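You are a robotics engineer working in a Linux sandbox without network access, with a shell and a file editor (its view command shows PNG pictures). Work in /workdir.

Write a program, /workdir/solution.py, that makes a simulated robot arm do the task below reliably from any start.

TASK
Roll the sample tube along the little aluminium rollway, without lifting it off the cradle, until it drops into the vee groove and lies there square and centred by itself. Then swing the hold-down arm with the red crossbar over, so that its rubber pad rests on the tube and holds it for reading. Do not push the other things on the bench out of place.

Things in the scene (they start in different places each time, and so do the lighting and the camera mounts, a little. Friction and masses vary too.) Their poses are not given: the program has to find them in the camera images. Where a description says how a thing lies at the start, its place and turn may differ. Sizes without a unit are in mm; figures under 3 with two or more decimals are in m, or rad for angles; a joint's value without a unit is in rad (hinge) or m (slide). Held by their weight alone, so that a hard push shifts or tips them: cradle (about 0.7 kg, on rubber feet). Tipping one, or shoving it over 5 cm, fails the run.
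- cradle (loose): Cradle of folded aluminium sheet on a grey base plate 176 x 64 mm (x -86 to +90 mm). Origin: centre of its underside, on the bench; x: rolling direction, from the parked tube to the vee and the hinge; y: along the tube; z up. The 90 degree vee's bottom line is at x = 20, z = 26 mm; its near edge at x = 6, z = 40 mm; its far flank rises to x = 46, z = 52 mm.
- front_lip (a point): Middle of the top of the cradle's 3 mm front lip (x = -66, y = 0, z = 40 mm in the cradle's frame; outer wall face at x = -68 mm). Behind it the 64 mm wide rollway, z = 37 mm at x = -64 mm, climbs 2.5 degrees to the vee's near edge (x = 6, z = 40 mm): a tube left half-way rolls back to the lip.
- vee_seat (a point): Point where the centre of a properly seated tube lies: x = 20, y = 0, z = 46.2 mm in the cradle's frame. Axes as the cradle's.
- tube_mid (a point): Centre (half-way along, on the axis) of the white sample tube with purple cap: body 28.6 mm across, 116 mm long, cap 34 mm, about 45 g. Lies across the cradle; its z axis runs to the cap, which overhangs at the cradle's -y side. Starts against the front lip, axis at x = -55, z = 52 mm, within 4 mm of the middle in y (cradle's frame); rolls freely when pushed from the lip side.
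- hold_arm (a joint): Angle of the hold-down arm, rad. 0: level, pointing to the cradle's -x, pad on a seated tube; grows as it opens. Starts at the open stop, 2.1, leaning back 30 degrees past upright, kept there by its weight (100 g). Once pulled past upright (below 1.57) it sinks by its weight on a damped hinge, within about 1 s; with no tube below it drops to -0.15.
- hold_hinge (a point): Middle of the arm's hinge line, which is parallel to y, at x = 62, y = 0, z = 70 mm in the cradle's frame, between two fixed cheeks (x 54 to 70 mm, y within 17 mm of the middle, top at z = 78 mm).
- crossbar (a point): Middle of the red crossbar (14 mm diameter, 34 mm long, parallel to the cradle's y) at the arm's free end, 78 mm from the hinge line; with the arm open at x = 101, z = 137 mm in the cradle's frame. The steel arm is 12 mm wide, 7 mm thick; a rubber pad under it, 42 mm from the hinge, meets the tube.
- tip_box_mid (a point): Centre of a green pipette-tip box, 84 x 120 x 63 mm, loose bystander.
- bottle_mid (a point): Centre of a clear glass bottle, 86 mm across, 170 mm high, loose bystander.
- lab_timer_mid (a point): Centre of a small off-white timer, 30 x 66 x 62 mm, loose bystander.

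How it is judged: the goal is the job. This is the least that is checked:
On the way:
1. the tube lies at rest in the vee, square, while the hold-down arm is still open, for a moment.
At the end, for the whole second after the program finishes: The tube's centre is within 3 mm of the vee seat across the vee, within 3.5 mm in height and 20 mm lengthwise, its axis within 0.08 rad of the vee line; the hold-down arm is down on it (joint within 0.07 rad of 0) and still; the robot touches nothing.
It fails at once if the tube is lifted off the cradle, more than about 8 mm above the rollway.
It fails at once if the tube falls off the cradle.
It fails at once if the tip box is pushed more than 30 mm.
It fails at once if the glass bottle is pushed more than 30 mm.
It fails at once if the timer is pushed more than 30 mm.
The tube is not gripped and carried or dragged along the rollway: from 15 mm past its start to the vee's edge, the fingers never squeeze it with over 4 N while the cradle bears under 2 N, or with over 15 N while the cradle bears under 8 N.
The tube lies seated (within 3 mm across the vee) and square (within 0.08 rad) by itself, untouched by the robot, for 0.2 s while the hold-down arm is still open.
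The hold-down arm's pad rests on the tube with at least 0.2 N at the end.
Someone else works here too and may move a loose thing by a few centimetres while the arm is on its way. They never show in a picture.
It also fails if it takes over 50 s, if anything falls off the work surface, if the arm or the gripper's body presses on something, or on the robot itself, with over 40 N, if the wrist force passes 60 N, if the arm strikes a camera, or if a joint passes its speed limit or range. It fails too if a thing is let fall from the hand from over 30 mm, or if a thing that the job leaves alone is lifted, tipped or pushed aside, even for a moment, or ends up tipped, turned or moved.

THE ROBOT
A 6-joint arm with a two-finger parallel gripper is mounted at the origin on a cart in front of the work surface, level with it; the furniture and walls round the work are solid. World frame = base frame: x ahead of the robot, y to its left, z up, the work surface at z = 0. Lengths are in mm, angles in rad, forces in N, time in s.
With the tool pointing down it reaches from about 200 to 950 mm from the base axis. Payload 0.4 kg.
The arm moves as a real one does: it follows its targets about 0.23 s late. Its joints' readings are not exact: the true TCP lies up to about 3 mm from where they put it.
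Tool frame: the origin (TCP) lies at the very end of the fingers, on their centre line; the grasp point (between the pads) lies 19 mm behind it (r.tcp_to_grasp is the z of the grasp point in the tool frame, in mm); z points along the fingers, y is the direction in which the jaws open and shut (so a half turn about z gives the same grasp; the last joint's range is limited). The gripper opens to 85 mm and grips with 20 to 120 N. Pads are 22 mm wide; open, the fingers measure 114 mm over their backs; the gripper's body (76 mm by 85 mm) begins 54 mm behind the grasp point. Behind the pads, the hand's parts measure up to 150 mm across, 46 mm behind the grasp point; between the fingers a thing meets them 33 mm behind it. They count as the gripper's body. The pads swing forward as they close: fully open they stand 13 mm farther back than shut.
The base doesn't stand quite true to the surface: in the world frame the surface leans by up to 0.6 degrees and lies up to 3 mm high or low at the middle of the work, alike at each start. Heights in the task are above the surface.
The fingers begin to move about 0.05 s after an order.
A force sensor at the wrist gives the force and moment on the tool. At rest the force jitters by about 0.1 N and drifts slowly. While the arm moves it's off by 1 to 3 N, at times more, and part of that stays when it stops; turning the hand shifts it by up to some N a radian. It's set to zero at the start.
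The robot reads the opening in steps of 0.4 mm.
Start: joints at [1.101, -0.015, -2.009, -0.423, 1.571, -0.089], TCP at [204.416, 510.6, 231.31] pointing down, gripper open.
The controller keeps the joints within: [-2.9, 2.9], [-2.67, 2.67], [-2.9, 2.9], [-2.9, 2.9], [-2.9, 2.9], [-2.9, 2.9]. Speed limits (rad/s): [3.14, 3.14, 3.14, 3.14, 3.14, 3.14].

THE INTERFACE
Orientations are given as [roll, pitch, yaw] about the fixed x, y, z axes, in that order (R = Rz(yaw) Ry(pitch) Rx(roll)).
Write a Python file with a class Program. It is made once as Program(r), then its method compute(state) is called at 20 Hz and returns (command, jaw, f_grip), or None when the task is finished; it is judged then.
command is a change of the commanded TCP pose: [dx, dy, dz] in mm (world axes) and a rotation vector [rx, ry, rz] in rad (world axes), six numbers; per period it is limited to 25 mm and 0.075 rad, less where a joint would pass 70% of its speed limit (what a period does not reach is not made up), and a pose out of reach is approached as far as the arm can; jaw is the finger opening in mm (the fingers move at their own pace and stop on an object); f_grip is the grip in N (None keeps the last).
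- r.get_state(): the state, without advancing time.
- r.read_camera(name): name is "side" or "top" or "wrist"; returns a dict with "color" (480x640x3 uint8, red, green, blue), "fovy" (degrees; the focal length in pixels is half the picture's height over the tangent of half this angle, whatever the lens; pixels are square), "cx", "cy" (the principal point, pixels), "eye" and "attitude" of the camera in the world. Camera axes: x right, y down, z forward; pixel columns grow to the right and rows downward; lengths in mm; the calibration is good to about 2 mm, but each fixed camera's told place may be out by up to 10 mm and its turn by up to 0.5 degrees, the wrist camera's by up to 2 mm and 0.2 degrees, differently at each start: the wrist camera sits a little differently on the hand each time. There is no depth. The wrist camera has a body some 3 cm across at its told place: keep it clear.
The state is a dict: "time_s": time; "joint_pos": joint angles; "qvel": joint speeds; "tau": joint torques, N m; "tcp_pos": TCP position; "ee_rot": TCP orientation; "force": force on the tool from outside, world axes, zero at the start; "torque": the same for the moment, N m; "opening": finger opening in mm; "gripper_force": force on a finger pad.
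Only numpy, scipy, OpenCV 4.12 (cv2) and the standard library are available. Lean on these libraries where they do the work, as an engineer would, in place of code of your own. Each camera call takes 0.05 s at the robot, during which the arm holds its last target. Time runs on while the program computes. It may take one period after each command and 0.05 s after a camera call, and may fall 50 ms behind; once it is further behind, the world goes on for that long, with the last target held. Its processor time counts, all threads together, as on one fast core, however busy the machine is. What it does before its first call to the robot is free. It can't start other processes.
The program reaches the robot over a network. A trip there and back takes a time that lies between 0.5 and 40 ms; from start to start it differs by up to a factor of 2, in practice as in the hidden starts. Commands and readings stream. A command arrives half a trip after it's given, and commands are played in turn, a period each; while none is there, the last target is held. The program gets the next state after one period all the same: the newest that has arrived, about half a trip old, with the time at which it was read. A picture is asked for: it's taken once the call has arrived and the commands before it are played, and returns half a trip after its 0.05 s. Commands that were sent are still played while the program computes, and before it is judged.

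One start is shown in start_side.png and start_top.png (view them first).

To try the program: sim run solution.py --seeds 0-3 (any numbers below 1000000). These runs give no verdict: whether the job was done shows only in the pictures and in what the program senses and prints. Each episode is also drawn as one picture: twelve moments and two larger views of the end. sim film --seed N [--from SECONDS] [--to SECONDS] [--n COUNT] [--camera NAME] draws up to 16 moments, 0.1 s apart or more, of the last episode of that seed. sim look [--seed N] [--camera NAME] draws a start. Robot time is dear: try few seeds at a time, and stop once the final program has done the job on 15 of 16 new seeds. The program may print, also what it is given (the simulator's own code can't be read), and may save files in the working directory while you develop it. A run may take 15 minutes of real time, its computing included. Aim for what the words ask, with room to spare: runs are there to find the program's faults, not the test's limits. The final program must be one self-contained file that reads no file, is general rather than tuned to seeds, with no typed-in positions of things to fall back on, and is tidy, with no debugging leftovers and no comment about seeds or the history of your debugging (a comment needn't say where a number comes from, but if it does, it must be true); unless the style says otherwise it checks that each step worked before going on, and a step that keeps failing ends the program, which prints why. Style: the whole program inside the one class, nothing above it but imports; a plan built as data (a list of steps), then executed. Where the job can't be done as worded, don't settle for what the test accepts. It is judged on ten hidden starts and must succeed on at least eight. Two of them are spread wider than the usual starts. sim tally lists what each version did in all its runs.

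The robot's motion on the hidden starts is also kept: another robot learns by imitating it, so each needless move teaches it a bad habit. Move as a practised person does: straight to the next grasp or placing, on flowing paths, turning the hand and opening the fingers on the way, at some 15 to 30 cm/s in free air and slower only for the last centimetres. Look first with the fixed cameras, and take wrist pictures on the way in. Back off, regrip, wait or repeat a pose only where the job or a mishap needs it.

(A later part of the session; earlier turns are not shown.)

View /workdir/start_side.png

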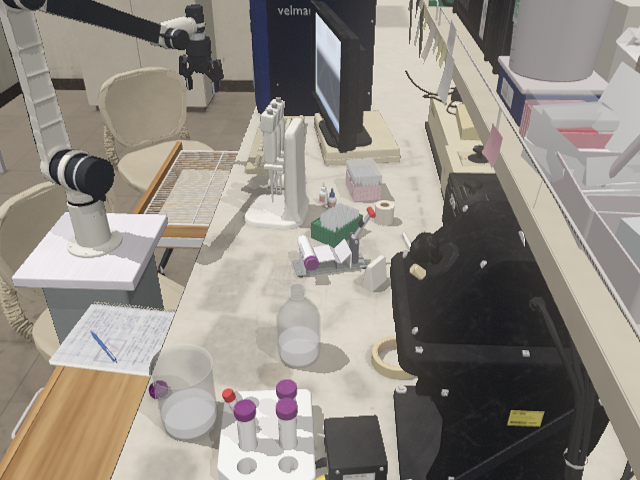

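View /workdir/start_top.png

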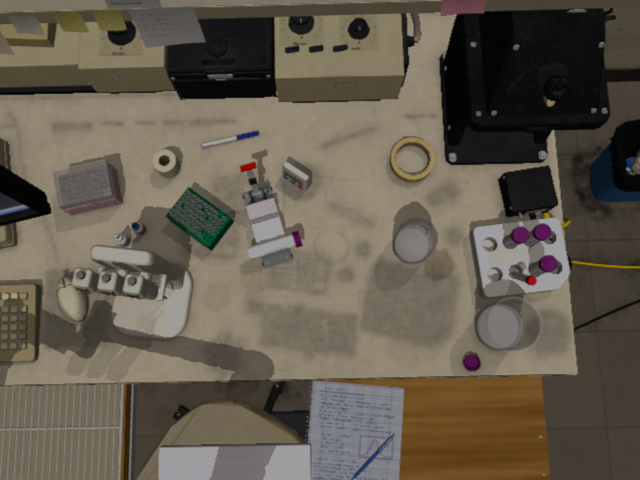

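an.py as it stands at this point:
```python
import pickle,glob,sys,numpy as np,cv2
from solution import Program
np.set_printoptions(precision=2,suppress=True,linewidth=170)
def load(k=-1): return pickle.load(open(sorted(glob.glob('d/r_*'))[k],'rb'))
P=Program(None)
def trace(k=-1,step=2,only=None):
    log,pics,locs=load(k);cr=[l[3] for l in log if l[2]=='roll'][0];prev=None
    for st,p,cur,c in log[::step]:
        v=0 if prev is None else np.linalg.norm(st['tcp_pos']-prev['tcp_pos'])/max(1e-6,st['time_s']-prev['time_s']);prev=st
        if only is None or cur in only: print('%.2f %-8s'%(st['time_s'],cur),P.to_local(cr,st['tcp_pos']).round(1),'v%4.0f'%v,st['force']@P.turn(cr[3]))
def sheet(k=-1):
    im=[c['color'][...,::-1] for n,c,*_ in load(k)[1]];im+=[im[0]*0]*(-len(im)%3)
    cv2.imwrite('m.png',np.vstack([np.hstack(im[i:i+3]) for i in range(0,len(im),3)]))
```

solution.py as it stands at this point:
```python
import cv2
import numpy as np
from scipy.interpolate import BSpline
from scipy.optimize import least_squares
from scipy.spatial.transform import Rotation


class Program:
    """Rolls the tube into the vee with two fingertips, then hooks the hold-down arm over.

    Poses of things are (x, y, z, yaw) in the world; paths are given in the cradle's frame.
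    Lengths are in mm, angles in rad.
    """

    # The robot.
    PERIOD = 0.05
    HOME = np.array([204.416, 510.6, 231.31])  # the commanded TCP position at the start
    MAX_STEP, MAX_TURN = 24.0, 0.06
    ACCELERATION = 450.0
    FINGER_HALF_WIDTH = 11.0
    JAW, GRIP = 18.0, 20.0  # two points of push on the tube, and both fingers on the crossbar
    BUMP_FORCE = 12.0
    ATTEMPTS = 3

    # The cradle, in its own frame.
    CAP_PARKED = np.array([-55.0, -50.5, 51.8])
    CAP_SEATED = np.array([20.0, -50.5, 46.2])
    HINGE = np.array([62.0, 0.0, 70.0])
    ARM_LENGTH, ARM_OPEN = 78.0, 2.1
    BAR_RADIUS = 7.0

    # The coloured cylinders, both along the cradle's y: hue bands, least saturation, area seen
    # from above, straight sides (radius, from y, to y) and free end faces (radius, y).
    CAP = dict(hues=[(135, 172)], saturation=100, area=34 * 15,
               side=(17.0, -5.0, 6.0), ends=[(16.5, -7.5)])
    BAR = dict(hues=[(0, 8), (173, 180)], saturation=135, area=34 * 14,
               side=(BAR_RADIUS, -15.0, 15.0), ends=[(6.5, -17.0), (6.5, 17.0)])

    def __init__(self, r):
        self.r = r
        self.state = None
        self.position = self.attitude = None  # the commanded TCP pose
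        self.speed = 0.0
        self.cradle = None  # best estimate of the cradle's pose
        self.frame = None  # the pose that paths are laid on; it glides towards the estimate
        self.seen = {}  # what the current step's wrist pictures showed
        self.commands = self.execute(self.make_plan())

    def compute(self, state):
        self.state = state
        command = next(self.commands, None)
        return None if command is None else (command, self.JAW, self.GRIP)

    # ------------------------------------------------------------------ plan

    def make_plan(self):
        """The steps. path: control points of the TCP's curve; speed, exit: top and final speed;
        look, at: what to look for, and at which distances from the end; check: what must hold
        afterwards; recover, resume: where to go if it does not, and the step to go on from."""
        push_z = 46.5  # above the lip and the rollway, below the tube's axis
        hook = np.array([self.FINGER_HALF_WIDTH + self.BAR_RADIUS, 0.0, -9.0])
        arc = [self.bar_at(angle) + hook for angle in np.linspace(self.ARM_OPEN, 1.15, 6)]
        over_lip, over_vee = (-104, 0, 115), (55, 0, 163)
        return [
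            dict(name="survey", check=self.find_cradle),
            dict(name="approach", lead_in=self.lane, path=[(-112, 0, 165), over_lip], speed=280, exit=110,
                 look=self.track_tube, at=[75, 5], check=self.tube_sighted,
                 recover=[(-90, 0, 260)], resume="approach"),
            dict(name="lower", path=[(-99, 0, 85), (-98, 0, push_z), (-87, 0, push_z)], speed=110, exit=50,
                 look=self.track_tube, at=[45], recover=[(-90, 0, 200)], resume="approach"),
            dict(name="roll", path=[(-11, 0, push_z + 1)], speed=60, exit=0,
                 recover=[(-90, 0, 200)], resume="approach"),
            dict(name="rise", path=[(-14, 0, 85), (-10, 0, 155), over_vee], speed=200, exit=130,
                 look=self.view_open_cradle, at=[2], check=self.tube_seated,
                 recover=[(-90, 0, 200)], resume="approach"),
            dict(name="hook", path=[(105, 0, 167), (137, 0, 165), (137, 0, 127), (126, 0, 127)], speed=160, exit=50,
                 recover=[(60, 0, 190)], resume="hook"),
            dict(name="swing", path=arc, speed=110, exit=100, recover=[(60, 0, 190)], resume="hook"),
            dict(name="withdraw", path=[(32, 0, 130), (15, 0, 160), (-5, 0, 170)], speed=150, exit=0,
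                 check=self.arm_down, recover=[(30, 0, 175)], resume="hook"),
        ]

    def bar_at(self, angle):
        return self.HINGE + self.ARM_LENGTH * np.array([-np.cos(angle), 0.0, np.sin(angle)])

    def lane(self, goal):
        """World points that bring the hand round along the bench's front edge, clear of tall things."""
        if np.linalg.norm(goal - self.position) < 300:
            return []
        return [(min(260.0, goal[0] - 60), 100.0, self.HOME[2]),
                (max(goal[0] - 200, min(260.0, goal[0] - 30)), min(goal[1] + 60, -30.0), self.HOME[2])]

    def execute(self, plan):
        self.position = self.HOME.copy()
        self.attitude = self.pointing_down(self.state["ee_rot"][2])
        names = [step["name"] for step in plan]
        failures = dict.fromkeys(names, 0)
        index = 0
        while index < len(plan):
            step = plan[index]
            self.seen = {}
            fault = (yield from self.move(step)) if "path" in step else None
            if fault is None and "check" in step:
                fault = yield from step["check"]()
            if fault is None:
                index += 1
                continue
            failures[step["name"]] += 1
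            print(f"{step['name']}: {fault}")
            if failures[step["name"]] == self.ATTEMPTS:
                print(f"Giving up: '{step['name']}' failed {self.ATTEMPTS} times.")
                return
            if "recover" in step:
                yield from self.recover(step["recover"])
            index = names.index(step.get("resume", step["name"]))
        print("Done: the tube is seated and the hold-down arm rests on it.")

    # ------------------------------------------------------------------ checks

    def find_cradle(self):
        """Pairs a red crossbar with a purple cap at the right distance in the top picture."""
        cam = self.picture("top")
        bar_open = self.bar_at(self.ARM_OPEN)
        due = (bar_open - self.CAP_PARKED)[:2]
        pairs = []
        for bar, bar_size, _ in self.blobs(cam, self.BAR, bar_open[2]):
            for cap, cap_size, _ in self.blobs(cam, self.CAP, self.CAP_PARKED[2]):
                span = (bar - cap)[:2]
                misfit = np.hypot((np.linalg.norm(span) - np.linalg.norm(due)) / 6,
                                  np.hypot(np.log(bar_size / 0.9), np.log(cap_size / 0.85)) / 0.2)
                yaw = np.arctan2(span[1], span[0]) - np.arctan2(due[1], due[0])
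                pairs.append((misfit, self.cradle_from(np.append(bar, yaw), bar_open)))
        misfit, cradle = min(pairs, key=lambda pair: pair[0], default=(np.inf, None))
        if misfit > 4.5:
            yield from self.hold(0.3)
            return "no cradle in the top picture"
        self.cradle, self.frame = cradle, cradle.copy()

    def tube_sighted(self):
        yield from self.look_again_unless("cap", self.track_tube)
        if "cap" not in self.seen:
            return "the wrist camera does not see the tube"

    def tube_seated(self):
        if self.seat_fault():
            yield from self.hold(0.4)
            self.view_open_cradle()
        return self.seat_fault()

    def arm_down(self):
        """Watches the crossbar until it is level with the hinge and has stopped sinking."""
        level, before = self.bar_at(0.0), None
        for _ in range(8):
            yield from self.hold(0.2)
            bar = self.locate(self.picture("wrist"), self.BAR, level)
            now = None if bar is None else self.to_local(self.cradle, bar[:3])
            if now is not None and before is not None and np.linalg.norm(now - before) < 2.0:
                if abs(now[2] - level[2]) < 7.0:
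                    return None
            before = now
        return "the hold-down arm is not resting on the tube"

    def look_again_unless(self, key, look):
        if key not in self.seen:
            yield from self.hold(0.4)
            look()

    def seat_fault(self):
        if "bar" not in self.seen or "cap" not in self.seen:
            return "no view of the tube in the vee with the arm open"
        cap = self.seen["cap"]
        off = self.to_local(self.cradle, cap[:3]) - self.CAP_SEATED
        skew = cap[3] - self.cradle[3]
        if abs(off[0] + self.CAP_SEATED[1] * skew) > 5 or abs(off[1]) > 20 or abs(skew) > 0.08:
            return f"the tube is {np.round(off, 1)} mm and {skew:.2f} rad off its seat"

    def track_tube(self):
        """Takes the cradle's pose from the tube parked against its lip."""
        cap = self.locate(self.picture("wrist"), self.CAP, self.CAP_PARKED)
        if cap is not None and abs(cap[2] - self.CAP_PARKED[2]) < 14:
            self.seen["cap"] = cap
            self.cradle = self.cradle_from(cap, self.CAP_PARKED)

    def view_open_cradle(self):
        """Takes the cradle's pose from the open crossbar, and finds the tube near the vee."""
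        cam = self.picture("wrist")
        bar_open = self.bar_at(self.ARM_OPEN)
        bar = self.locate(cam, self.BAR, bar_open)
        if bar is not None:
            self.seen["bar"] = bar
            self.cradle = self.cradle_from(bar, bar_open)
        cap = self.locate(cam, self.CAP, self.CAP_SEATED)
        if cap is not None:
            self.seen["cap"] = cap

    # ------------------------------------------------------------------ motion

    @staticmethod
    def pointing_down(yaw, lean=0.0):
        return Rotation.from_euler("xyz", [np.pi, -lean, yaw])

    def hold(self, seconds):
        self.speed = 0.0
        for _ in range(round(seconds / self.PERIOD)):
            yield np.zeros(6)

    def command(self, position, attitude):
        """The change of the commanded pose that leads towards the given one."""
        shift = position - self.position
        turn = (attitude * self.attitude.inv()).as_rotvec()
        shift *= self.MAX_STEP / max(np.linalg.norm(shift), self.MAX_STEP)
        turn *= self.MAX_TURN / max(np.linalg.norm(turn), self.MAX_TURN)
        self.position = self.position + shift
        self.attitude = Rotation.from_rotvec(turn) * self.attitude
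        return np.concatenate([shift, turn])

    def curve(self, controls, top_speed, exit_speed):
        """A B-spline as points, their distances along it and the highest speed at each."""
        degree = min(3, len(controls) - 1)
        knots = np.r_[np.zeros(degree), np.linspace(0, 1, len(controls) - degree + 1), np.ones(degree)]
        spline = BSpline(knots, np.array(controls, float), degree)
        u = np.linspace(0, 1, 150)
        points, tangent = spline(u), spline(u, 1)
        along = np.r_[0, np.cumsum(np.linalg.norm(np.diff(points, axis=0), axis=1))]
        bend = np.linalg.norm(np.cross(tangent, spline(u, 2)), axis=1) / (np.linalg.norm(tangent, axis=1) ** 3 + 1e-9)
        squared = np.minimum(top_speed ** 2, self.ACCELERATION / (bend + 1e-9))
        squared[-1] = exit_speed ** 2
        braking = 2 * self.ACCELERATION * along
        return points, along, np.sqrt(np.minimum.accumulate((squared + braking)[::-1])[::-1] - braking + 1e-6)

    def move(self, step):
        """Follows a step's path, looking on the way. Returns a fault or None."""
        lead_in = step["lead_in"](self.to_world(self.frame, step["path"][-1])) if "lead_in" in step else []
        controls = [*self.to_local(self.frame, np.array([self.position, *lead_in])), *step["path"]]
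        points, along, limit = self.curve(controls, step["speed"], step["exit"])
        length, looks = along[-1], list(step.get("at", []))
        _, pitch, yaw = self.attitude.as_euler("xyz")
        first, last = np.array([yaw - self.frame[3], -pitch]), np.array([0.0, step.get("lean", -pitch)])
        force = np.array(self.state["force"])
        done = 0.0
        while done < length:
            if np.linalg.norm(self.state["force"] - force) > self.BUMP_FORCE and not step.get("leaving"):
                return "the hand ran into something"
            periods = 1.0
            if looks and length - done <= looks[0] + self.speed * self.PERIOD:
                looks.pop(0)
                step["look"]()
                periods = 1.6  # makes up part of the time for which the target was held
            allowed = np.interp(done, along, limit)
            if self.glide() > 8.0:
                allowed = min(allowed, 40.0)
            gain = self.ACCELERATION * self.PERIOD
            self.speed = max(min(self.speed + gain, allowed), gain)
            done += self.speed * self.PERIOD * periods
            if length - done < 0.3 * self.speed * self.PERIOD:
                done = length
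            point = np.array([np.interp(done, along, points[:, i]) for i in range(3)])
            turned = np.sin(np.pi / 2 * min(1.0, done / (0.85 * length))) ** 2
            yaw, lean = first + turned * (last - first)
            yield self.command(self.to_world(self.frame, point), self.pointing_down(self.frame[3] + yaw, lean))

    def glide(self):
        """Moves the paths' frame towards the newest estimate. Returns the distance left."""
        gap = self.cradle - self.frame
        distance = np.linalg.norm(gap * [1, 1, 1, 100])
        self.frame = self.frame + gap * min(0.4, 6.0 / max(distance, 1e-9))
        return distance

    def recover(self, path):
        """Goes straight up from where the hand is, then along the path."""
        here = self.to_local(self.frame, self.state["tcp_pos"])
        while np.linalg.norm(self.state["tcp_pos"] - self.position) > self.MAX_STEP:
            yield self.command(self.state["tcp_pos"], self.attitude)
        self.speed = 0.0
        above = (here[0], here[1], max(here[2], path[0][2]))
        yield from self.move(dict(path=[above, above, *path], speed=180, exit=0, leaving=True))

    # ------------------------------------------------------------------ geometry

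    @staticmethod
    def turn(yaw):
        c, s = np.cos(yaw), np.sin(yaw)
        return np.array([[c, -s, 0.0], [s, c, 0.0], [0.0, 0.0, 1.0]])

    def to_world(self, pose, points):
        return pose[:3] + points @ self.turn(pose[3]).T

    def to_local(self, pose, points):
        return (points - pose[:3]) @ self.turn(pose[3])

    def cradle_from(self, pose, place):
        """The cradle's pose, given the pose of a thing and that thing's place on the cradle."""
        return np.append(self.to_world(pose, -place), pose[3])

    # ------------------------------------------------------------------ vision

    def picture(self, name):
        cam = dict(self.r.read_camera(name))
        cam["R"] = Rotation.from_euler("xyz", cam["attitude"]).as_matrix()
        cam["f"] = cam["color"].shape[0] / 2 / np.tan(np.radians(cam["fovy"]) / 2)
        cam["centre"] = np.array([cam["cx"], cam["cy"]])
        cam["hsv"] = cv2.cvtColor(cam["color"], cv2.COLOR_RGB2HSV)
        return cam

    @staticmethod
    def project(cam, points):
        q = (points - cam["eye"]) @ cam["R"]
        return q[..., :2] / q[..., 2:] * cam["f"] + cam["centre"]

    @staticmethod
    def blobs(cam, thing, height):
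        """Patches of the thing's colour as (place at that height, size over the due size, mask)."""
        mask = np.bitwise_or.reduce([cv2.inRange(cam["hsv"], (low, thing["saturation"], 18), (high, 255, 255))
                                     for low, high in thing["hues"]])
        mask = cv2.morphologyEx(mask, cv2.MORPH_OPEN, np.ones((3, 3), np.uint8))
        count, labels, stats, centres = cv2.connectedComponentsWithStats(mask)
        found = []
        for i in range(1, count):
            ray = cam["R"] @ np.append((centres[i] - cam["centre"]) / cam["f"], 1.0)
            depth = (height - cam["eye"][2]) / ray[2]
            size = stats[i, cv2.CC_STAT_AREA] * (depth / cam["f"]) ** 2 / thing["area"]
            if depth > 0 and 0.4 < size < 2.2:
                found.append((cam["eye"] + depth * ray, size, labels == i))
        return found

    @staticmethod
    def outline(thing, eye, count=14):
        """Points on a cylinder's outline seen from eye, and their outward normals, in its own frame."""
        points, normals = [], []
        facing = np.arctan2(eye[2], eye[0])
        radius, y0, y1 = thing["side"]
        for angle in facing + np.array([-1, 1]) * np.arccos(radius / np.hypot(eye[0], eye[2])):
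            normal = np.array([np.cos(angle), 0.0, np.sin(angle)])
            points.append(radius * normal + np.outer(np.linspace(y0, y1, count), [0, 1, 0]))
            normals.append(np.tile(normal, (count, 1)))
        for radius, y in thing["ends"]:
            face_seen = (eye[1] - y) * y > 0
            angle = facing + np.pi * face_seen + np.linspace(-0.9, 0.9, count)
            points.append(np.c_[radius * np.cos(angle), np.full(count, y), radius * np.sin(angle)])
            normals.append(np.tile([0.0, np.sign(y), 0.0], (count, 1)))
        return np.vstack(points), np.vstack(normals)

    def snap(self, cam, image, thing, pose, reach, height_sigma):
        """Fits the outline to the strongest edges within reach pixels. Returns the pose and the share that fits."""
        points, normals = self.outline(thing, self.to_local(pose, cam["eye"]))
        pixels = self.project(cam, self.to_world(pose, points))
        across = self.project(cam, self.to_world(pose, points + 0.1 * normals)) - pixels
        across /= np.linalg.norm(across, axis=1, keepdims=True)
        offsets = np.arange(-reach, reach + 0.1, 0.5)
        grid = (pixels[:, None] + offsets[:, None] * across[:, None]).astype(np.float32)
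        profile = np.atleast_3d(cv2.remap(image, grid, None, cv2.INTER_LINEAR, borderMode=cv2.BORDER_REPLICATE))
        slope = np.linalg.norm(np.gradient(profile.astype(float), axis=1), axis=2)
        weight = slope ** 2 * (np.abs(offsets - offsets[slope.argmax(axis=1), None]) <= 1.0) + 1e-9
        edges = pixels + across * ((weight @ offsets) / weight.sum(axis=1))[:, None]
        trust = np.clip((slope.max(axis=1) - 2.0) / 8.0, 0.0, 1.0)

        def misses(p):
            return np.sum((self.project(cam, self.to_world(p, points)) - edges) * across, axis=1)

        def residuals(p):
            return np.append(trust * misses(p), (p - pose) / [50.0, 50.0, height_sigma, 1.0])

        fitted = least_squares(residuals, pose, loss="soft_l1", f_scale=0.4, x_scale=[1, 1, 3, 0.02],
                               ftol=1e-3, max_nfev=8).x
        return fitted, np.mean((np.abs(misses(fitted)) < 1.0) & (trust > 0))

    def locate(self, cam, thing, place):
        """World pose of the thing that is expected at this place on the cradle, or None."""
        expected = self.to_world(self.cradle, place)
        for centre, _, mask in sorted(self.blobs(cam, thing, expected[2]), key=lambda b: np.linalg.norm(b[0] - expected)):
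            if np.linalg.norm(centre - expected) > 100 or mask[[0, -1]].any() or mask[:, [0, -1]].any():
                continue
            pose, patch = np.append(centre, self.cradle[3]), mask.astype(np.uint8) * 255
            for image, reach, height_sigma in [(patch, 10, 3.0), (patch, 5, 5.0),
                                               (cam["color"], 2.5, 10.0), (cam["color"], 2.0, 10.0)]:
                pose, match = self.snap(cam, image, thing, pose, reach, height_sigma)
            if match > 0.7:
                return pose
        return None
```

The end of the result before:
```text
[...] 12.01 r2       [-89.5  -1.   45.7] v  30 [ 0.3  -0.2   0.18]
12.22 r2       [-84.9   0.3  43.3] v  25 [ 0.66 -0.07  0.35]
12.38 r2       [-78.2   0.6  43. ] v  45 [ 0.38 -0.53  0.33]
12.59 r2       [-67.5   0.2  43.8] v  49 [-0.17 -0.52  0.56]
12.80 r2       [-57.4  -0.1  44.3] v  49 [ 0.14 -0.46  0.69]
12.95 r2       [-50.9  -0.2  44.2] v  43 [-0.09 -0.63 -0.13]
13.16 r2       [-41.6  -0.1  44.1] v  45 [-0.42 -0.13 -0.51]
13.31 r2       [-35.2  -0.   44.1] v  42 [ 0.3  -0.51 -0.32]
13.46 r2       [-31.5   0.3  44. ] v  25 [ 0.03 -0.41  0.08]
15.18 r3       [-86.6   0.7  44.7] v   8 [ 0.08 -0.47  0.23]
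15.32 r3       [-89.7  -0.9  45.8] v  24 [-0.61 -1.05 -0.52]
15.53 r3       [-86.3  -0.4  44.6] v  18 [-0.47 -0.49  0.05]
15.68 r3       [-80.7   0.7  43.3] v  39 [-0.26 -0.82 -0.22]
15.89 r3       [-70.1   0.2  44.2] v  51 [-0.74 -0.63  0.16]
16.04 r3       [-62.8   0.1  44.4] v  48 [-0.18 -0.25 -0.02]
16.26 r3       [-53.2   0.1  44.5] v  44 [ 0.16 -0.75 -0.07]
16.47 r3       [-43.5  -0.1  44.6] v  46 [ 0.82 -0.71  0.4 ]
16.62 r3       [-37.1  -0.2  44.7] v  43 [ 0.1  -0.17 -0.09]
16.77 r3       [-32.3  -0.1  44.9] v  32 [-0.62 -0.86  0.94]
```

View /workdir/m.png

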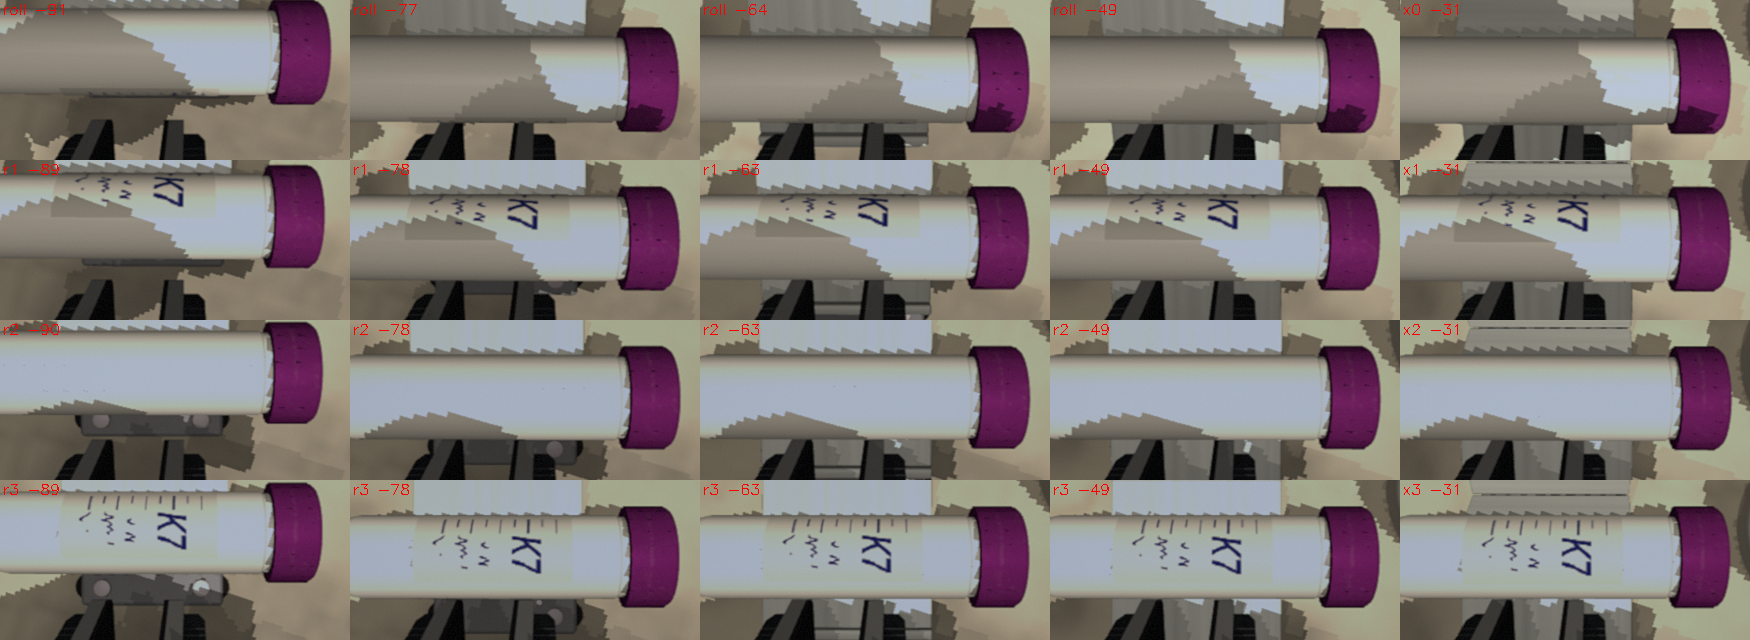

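```bash
cd /workdir; sed -i 's/side=(17.0, -5.0, 6.0)/side=(17.13, -5.0, 6.0)/' solution.py; cat solution.py hooks.py > dbg.py; cat >> dbg.py <<'E'
    def snapshot(s):
        s.picture('wrist')
    def lin(s,p,R,T,snaps=0):
        p0,R0=s.position.copy(),s.attitude; p=s.to_world(s.cradle,np.array(p,float)); n=int(T*20)
        d=(R*R0.inv()).as_rotvec()
        for i in range(1,n+1):
            u=i/n
            if not snaps: u=u*u*(3-2*u)
            yield s.command(p0+(p-p0)*u,Rotation.from_rotvec(d*u)*R0)
            if snaps and i%(n//snaps)==0: s.snapshot()
    def ori(s,lean,spin):
        return Rotation.from_euler('z',s.cradle[3])*Rotation.from_euler('y',-lean)*Rotation.from_euler('z',spin)*Rotation.from_euler('x',np.pi)
    def drag(s):
        yield from s.hold(.6)
        f=s.state['force'].copy();p=s.position.copy()
        for i in range(90):
            p=p-[0,0,.1]
            yield s.command(p,s.attitude)
            if s.state['force'][2]-f[2]>.6: break
        print('touch',s.to_local(s.cradle,s.state['tcp_pos']).round(2))
        p[2]+=.3
        for i in range(50):
            d=(s.state['force']-f)@s.turn(s.cradle[3])
            p=p+s.turn(s.cradle[3])@[0,.15,0]+[0,0,np.clip(.008*(d[2]-3),-.03,.1)]
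            yield s.command(p,s.attitude)
            if i%2==0: print('drag',d.round(2),round(-d[1]/max(d[2],.1),2))
        s.cur='n'
        yield from s.lin((-15,7,110),s.attitude,1)
        s.JAW=0
        for k,(lean,tip,jaw) in enumerate([(0,44,0),(.42,46,0),(.55,44.3,50)]):
            R=s.ori(lean,np.pi/2); s.JAW=jaw; s.cur='n'
            fw=np.array([np.cos(lean),0,np.sin(lean)]);dn=np.array([np.sin(lean),0,-np.cos(lean)])
            off=-7*fw if jaw==0 else jaw/2*fw+2.5*dn
            a=np.array([-76,0,tip])+off
            if k==0: yield from s.lin((-95,0,110),R,1.8)
            else: yield from s.lin(a+[-6,0,45],R,1.0)
            yield from s.lin(a+[-4,0,1],R,1.0); yield from s.hold(.3)
            s.cur='roll' if k==0 else f'r{k}'
            yield from s.lin(np.array([-18,0,tip+.5])+off,R,1.75,5); yield from s.hold(.2); s.cur='n'
            yield from s.lin(a+[0,0,1],R,1.2); yield from s.hold(.3)
            yield from s.lin(a+[-8,0,40],R,.6)
    def make_plan(s):
        p=super().make_plan()[:2]; p[1]['at']=[5]
        p+=[dict(name='u',path=[(-95,0,95),(-15,0,110),(-15,0,42)],speed=150,exit=0,look=s.track_tube,at=[115],check=s.drag)]
        return p
E
sim run dbg.py --seeds 5
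python3 -c "
from an import *
log,pics,locs=load();im=[]
for n,c,st,cur,cr in pics:
    if cur and cur[0] in 'r':
        im.append(c['color'][30:450,130:480,::-1].copy());cv2.putText(im[-1],cur+' %.0f'%P.to_local(cr,st['tcp_pos'])[0],(2,14),0,.5,(0,0,255))
print(len(im))
cv2.imwrite('m.png',np.vstack([np.hstack(im[i:i+5]) for i in range(0,15,5)]))
trace(step=4,only=['roll','r1','r2','r3']);print(np.abs([l[0]['joint_pos'] for l in log]).max(0))"
```

View /workdir/m.png

```text
seed 5: ran (31.41 s)
  peaks (forces smoothed over 0.04 s; joint_speed as a share of its limit): {'wrist_N': 1.01, 'joint_speed': 0.41}
  printed:
    3.81 approach cap tcp [-137.   22.  159.] ('off', [6.3, -0.4, 5.3], 1.0, 'z', 57.1)
    4.07 u cap tcp [-118.    5.  122.] ('off', [-0.2, 0.1, -0.0], -0.3, 'z', 57.1)
    touch [-16.04  -1.09  42.06]
    drag [-0.47  0.05  0.67] -0.08
    drag [-0.48  0.28  0.27] -1.06
    drag [-0.4   0.64  0.35] -1.85
    drag [-0.17  0.4   0.28] -1.45
    drag [-0.41  0.31  0.28] -1.13
    drag [-0.49  0.55  0.26] -2.11
    drag [-0.25  0.52  0.16] -3.25
    drag [-0.05  0.42  0.16] -2.57
    drag [-0.09  0.32  0.15] -2.08
    drag [-0.5  -0.19  0.54] 0.36
    drag [-0.3  -0.02  0.2 ] 0.1
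    drag [-0.34  0.13  0.1 ] -1.35
    drag [-0.31  0.15  0.01] -1.51
    drag [-0.57  0.12  0.26] -0.47
    drag [-0.49  0.03  0.07] -0.31
    drag [-0.64  0.08  0.24] -0.33
    drag [-0.75  0.03  0.05] -0.26
    drag [-0.74  0.21  0.21] -1.0
    drag [-0.63  0.19 -0.12] -1.87
    drag [-0.75  0.09 -0.21] -0.92
    drag [-0.66  0.35 -0.08] -3.53
    drag [-0.7   0.15 -0.04] -1.5
    drag [-0.24  0.45  0.12] -3.67
    drag [-0.54  0.4  -0.02] -3.98
    drag [-0.54  0.35  0.09] -3.49
    Done: the tube is seated and the hold-down arm rests on it.
    cradle [ 5.6625e+02 -2.9957e+02  5.2900e+00  3.0000e-01]
seed 5 drawn, picture: /workdir/pics/film_5_5.png
1 run
15
12.57 roll     [-86.7   0.3  45.2] v   9 [-0.49 -0.38  0.21]
12.78 roll     [-82.8   1.2  43.9] v  21 [-0.45 -0.35  0.81]
13.04 roll     [-74.8   0.2  44.7] v  31 [-0.52 -0.31 -0.01]
13.30 roll     [-66.5   0.   44.8] v  32 [-0.11 -0.23 -0.03]
13.50 roll     [-60.9  -0.   44.8] v  28 [-0.4  -0.33  0.04]
13.76 roll     [-52.8  -0.   44.7] v  31 [ 0.03 -0.82  0.1 ]
13.96 roll     [-46.9   0.   44.7] v  29 [-0.2  -0.27  0.58]
14.22 roll     [-38.9  -0.   44.6] v  30 [-0.09  0.08  0.39]
14.43 roll     [-32.8  -0.   44.6] v  30 [ 0.07 -0.61  0.26]
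19.08 r1       [-86.5  -0.   45. ] v  14 [-0.44 -0.58  0.06]
19.28 r1       [-85.5   1.   43.6] v  10 [-0.11 -0.35  0.08]
19.54 r1       [-78.5   0.9  43.4] v  27 [ 0.17 -0.52  0.12]
19.74 r1       [-72.7   0.2  43.9] v  29 [ 0.05 -0.47  0.34]
20.01 r1       [-64.4   0.   44. ] v  31 [-0.58 -1.03 -0.12]
20.21 r1       [-58.6  -0.   43.9] v  29 [-0.45 -0.56 -0.03]
20.47 r1       [-50.8   0.   43.8] v  30 [-0.2  -0.26  0.14]
20.67 r1       [-44.6  -0.   43.8] v  31 [-0.76 -0.78 -0.22]
20.93 r1       [-37.   -0.   43.7] v  30 [-0.5  -0.83  0.07]
21.19 r1       [-28.5  -0.   43.7] v  32 [-0.26 -0.85  0.61]
25.79 r2       [-57.3   0.1  56.8] v  10 [-0.33 -0.56  0.23]
25.99 r2       [-55.4   0.7  55.7] v  12 [-0.27 -0.54 -0.27]
26.25 r2       [-47.9   0.2  56. ] v  29 [-0.47 -0.22 -0.07]
26.45 r2       [-42.1   0.   56.1] v  29 [-0.02 -0.53 -1.07]
26.71 r2       [-34.2  -0.   56. ] v  30 [-0.65 -0.36 -0.01]
26.91 r2       [-28.  -0.  56.] v  31 [-0.16 -0.   -0.07]
27.18 r2       [-20.3  -0.   55.9] v  29 [-0.37 -0.4  -0.05]
27.44 r2       [-11.9   0.   55.9] v  32 [-0.36 -0.15 -0.28]
27.64 r2       [-6.4 -0.  55.8] v  27 [-0.67 -0.23  0.12]
27.90 r2       [ 1.6  0.1 55.8] v  31 [-0.06 -0.28 -0.16]
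[1.1  0.95 2.53 1.38 2.06 2.65]
```

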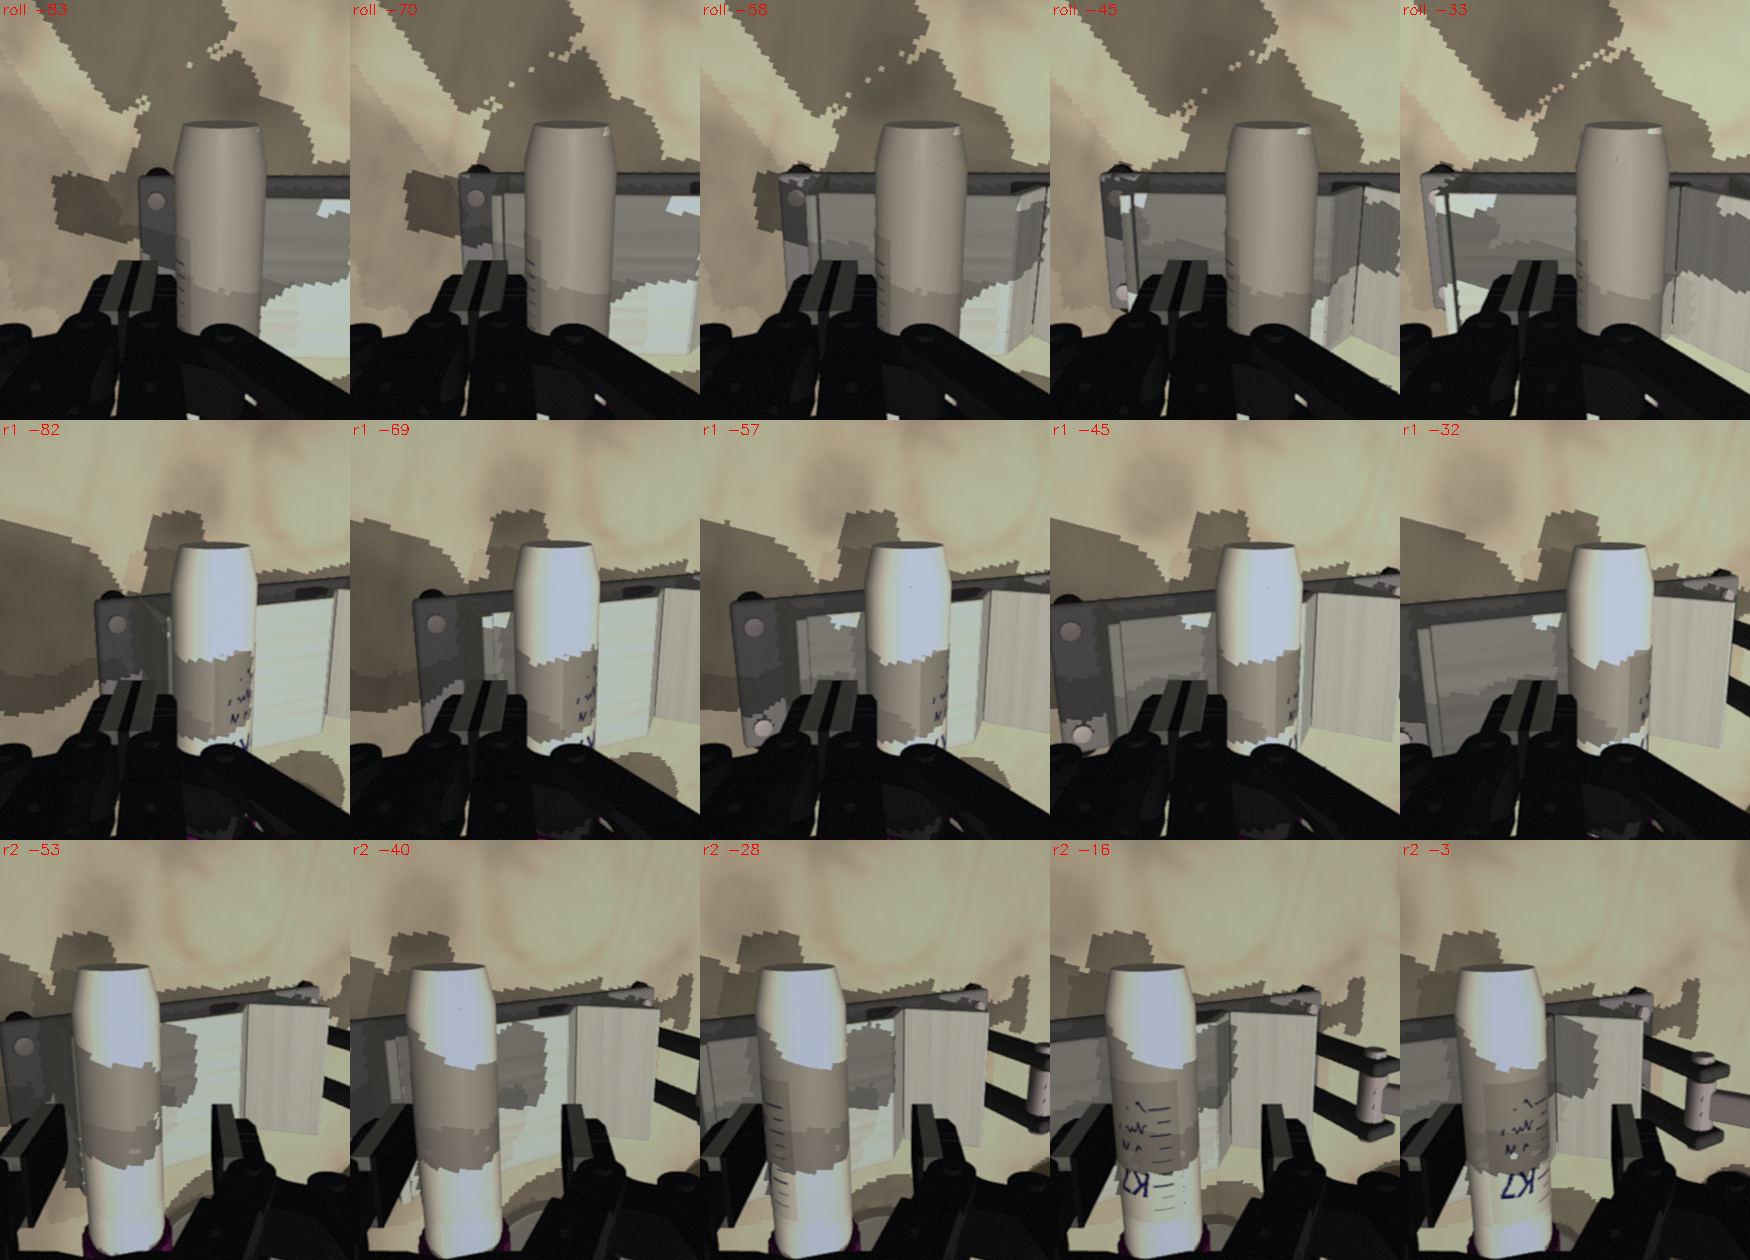

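```bash
cd /workdir; cat > kin.py <<'E'
from an import *
from scipy.spatial.transform import Rotation as Ro
from scipy.optimize import least_squares
import os
def fk(q,g,sg,pts=False):
    q=np.atleast_2d(q);R=Ro.identity(len(q));p=np.zeros((len(q),3));o=[]
    for i,(ax,off) in enumerate(zip('zyyyxz',[(0,0,0),(g[0],g[1],g[2]),(g[3],0,g[4]),(g[5],0,g[6]),(g[7],0,g[8]),(0,g[9],0)])):
        p=p+R.apply(off);o.append(p)
        R=R*Ro.from_euler(ax,(q[:,i]*sg[i]+g[11+i])[:,None])
    p=p+R.apply([0,0,g[10]])
    return (p,R,o) if pts else (p,R)
if __name__=='__main__':
    S=[l[0] for k in(-1,-2,-3) for l in load(k)[0][::8]]
    Q=np.array([s['joint_pos'] for s in S]);X=np.array([s['tcp_pos'] for s in S]);RR=Ro.from_euler('xyz',[s['ee_rot'] for s in S])
    best=None
    for s2 in(1,-1):
      for s5 in(1,-1):
        sg=[1,s2,-s2,s2,s5,1]
        def res(g):
            p,R=fk(Q,g,sg);return np.r_[(p-X).ravel(),300*(R*RR.inv()).as_rotvec().ravel(),g[:11]*1e-4]
        g0=np.r_[0,-49,150,0,450,0,450,0,50,0,200,0,0,0,np.pi-s2*1.571,-s5*1.571,np.pi]
        r=least_squares(res,g0,max_nfev=60);print(sg,r.cost,r.x)
        if best is None or r.cost<best[0]:best=(r.cost,r.x,sg)
    pickle.dump(best,open('d/kin.pkl','wb'))
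E
python3 kin.py
```

```text
[1, 1, -1, 1, 1, 1] 720447.1932406643 [ -54.9  -128.72  343.42  165.46  336.68  362.56  200.23 -189.09  508.24  -11.68 -167.74    0.41   -0.47   -0.64    2.64   -1.78    3.55]
[1, 1, -1, 1, -1, 1] 0.002339150322239785 [   0.     48.99  211.64    1.08  407.98    1.3   425.36 -166.07   -0.      0.    213.73    0.     -0.     -0.      1.57    1.57    3.14]
[1, -1, 1, -1, 1, 1] 1210628.863187591 [ -34.53  668.51  382.99  -15.19 -372.45   16.07  352.92 -751.67  288.52 -568.24 -232.73   -0.02   -0.26    1.3     3.53   -1.82    3.12]
[1, -1, 1, -1, -1, 1] 336699.2898386786 [ -18.99 -277.37  493.92   -1.51 -358.01   -1.4   338.34 -693.68  -36.26  473.26  327.77   -0.28   -0.2     1.3     3.5     1.56    2.83]
```

```bash
cd /workdir; python3 - <<'E'
import re
s=open('solution.py').read()
def rep(a,b):
    global s
    assert s.count(a)==1,a
    s=s.replace(a,b)
def between(a,b,new):
    global s
    i=s.index(a);j=s.index(b,i);s=s[:i]+new+s[j:]
rep('''Rolls the tube into the vee with two fingertips, then hooks the hold-down arm over.
''','''Rolls the tube into the vee with one fingertip, then hooks the hold-down arm over with the other.

    The jaws open along the rolling direction. A rubber pad pushing at the height of the tube's axis
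    would stop it turning and make it skid, so the hand leans back and pushes from below the axis.
''')
rep('''    FINGER_HALF_WIDTH = 11.0
    JAW, GRIP = 18.0, 20.0  # two points of push on the tube, and both fingers on the crossbar
''','''    JAW_ROLL, JAW_HOOK = 44.0, 76.0
    SETBACK = {JAW_ROLL: 2.3, JAW_HOOK: 9.7}  # how far the fingertips stand behind the TCP
    GRIP = 20.0
''')
rep('''        self.position = self.attitude = None  # the commanded TCP pose
''','''        self.position = self.angles = None  # the commanded TCP position and (yaw, lean)
        self.jaw = self.JAW_ROLL
''')
rep("(command, self.JAW, self.GRIP)","(command, self.jaw, self.GRIP)")
between('        push_z = 46.5','    def bar_at','''        lean = 0.54
        push_z = 46.3  # the finger's heel clears the lip, and its tip is well below the tube's axis

        def pusher(x, z):
            return self.tcp_for(x, z, -1, self.JAW_ROLL, lean)

        def hook(x, z):
            return self.tcp_for(x, z, 1, self.JAW_HOOK, 0.0)

        arc = [hook(x + self.BAR_RADIUS, z - 10)
               for x, _, z in map(self.bar_at, np.linspace(self.ARM_OPEN, 1.15, 6))]
        again = dict(recover=[pusher(-80, 190)], resume="approach")
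        return [
            dict(name="survey", check=self.find_cradle),
            dict(name="approach", lead_in=self.lane, path=[pusher(-92, 160), pusher(-84, 110)], speed=280, exit=110,
                 jaw=self.JAW_ROLL, lean=lean, look=self.track_tube, at=[55], check=self.tube_sighted, **again),
            dict(name="lower", path=[pusher(-82, 80), pusher(-84, push_z), pusher(-75, push_z)], speed=110, exit=45,
                 look=self.track_tube, at=[50], **again),
            dict(name="roll", path=[pusher(1, push_z)], speed=60, exit=0, **again),
            dict(name="rise", path=[pusher(-3, 75), hook(45, 135), hook(72, 158)], speed=180, exit=120,
                 jaw=self.JAW_HOOK, lean=0.0, look=self.view_open_cradle, at=[2], check=self.tube_seated, **again),
            dict(name="hook", path=[hook(96, 168), hook(122, 165), hook(123, 127), hook(114, 127)], speed=150, exit=50,
                 recover=[hook(72, 170)], resume="hook"),
            dict(name="swing", path=arc, speed=110, exit=100, recover=[hook(72, 170)], resume="hook"),
            dict(name="withdraw", path=[hook(26, 130), hook(20, 165)], speed=120, exit=0,
                 check=self.arm_down, recover=[hook(72, 170)], resume="hook"),
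        ]

    def tcp_for(self, x, z, side, jaw, lean):
        """Where the TCP is when the tip of the front (side 1) or rear (side -1) pad is at x, z."""
        forward = np.array([np.cos(lean), 0.0, np.sin(lean)])
        down = np.array([np.sin(lean), 0.0, -np.cos(lean)])
        return np.array([x, 0.0, z]) - side * jaw / 2 * forward + self.SETBACK[jaw] * down

''')
rep('''        self.attitude = self.pointing_down(self.state["ee_rot"][2])
''','''        self.angles = np.array([self.state["ee_rot"][2], 0.0])
''')
between('    @staticmethod\n    def pointing_down','    def hold','''    @staticmethod
    def attitude(yaw, lean):
        return Rotation.from_euler("xyz", [np.pi + lean, 0.0, yaw])

''')
between('    def command(','    def curve','''    def command(self, position, angles):
        """The change of the commanded pose that leads towards the given one."""
        shift, swing = position - self.position, angles - self.angles
        shift *= self.MAX_STEP / max(np.linalg.norm(shift), self.MAX_STEP)
        swing *= self.MAX_TURN / max(np.linalg.norm(swing), self.MAX_TURN)
        before = self.attitude(*self.angles)
        self.position, self.angles = self.position + shift, self.angles + swing
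        return np.concatenate([shift, (self.attitude(*self.angles) * before.inv()).as_rotvec()])

''')
between('        _, pitch, yaw =','        force = np','''        first = self.angles - [self.frame[3], 0.0]
        last = np.array([-np.pi / 2, step.get("lean", first[1])])
        starts = np.array([0.0, max(0.0, length - 330.0)])  # the hand turns at once, and leans near the goal
        self.jaw = step.get("jaw", self.jaw)
''')
between('            turned = np.sin','    def glide','''            turned = np.sin(np.pi / 2 * np.clip((done - starts) / (length - starts) / [0.92, 1.0], 0, 1)) ** 2
            yield self.command(self.to_world(self.frame, point), first + turned * (last - first) + [self.frame[3], 0.0])

''')
rep('self.command(self.state["tcp_pos"], self.attitude)','self.command(self.state["tcp_pos"], self.angles)')
between('        return [(min(260.0','    def execute','''        front = min(290.0, goal[0] - 30)
        return [(front - 20, 100.0, self.HOME[2]),
                (max(goal[0] - 200, front), min(goal[1] + 60, -20.0), self.HOME[2])]

''')
open('solution.py','w').write(s)
E
cat > off.py <<'E'
from kin import *
_,g,sg=pickle.load(open('d/kin.pkl','rb'))
def ik(p,R,q):
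    for _ in range(3):
        Q=q+np.r_[np.zeros((1,6)),np.eye(6)*1e-5];pp,RR=fk(Q,g,sg)
        E=np.c_[pp-p,300*(RR*R.inv()).as_rotvec()];q=q-np.linalg.solve((E[1:]-E[0]).T/1e-5,E[0])
    return q
class D(Program):
    def make_plan(s): return [{k:v for k,v in st.items() if k not in('check','at')} for st in super().make_plan()[1:]]
obs=[(455,130,330),(469,217,330),(515,115,270)]
for x,y in[(380,-300),(380,-150),(400,-20),(520,0),(520,-170),(660,-330),(660,0)]:
  for yaw in(-.5,.5):
    d=D(None);d.cradle=np.array([x,y,3,yaw]);d.frame=d.cradle.copy();q=np.array([1.101,-.015,-2.009,-.423,1.571,-.089]);Q=[q];cl=1e9;mw=0
    while (o:=d.compute(dict(ee_rot=[0,0,1.19],force=np.zeros(3)))) is not None:
        R=d.attitude(*d.angles);q=ik(d.position,R,q);Q.append(q);mw=max(mw,np.linalg.norm(o[0][3:]))
        H=d.position+R.apply([(0,40,0),(0,-40,0),(15,72,-65),(15,-72,-65),(-15,72,-65),(-15,-72,-65),(38,42,-75),(38,-42,-75),(-38,42,-75),(-38,-42,-75),(90,18,-128),(40,0,-220),(-40,0,-220),(0,40,-220),(0,-40,-220)])
        cl=min(cl,*[np.hypot(np.maximum(np.hypot(*(H[:,:2]-o[:2]).T)-20,0),np.maximum(H[:,2]-o[2],0)).min() for o in obs])
    Q=np.array(Q);print(x,y,yaw,len(Q)/20,Q.min(0),Q.max(0),np.abs(np.diff(Q,axis=0)).max(0)*20,round(cl),round(mw,3))
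E
python3 off.py | grep -v Done
```

```text
380 -300 -0.5 8.15 [-0.93 -0.91 -2.74 -2.04  1.57 -0.11] [ 1.1   0.45 -2.01 -0.05  1.79  1.34] [1.03 1.81 1.1  3.08 0.4  1.06] 93 0.06
380 -300 0.5 8.4 [-1.15 -0.92 -2.53 -1.16  1.57 -0.13] [ 1.1   0.23 -2.01 -0.04  2.11  0.45] [1.04 0.92 0.54 1.05 1.21 0.62] 90 0.06
380 -150 -0.5 7.65 [-0.61 -0.89 -2.88 -1.8   1.57 -0.11] [ 1.1   0.23 -2.01 -0.08  1.75  1.58] [1.09 1.34 0.89 2.88 0.48 1.25] 92 0.06
380 -150 0.5 7.85 [-0.95 -0.91 -2.76 -1.49  1.57 -0.12] [ 1.1   0.17 -2.01 -0.06  2.11  0.73] [1.3  1.18 0.78 1.92 1.16 0.62] 89 0.06
400 -20 -0.5 7.55 [-0.23 -0.9  -2.87 -1.71  1.39 -0.1 ] [ 1.1   0.21 -2.01 -0.11  1.69  2.03] [1.11 1.33 0.84 2.78 0.56 1.43] 92 0.06
400 -20 0.5 7.5 [-0.59 -0.92 -2.89 -1.83  1.57 -0.11] [ 1.1   0.29 -2.01 -0.11  2.04  1.01] [1.28 1.75 0.99 2.88 0.94 0.71] 28 0.06
520 0 -0.5 7.75 [-0.15 -0.83 -2.58 -1.63  1.36 -0.1 ] [ 1.1   0.39 -2.01 -0.11  1.64  2.08] [1.   1.15 0.83 2.47 0.63 1.34] 23 0.06
520 0 0.5 7.7 [-0.37 -0.83 -2.64 -1.74  1.57 -0.11] [ 1.1   0.43 -2.01 -0.11  1.97  1.06] [1.09 1.55 1.   2.65 0.8  0.68] 45 0.06
520 -170 -0.5 7.9 [-0.44 -0.85 -2.56 -1.76  1.51 -0.11] [ 1.1   0.45 -1.91 -0.09  1.68  1.69] [0.98 1.04 0.98 2.67 0.46 1.15] 88 0.06
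520 -170 0.5 8.1 [-0.73 -0.87 -2.52 -1.46  1.57 -0.13] [ 1.1   0.41 -1.97 -0.08  2.07  0.77] [1.01 1.16 0.82 1.8  1.07 0.44] 85 0.06
660 -330 -0.5 8.6 [-0.56 -0.77 -2.48 -1.66  1.57 -0.13] [ 1.1   0.74 -1.28 -0.15  1.63  1.54] [0.92 1.08 1.3  2.36 0.16 0.96] 70 0.06
660 -330 0.5 8.8 [-0.77 -0.78 -2.49 -1.12  1.57 -0.16] [ 1.1   0.68 -1.41 -0.13  2.08  0.63] [0.93 0.77 0.81 1.37 1.11 0.42] 66 0.06
660 0 -0.5 7.95 [-0.12 -0.69 -2.46 -1.55  1.33 -0.11] [ 1.1   0.6  -1.59 -0.19  1.61  2.07] [0.86 0.84 1.02 2.24 0.75 1.23] 2 0.06
660 0 0.5 7.95 [-0.27 -0.69 -2.46 -1.58  1.57 -0.12] [ 1.1   0.61 -1.59 -0.19  1.93  1.06] [0.86 1.03 1.07 2.13 0.74 0.68] 37 0.06
```

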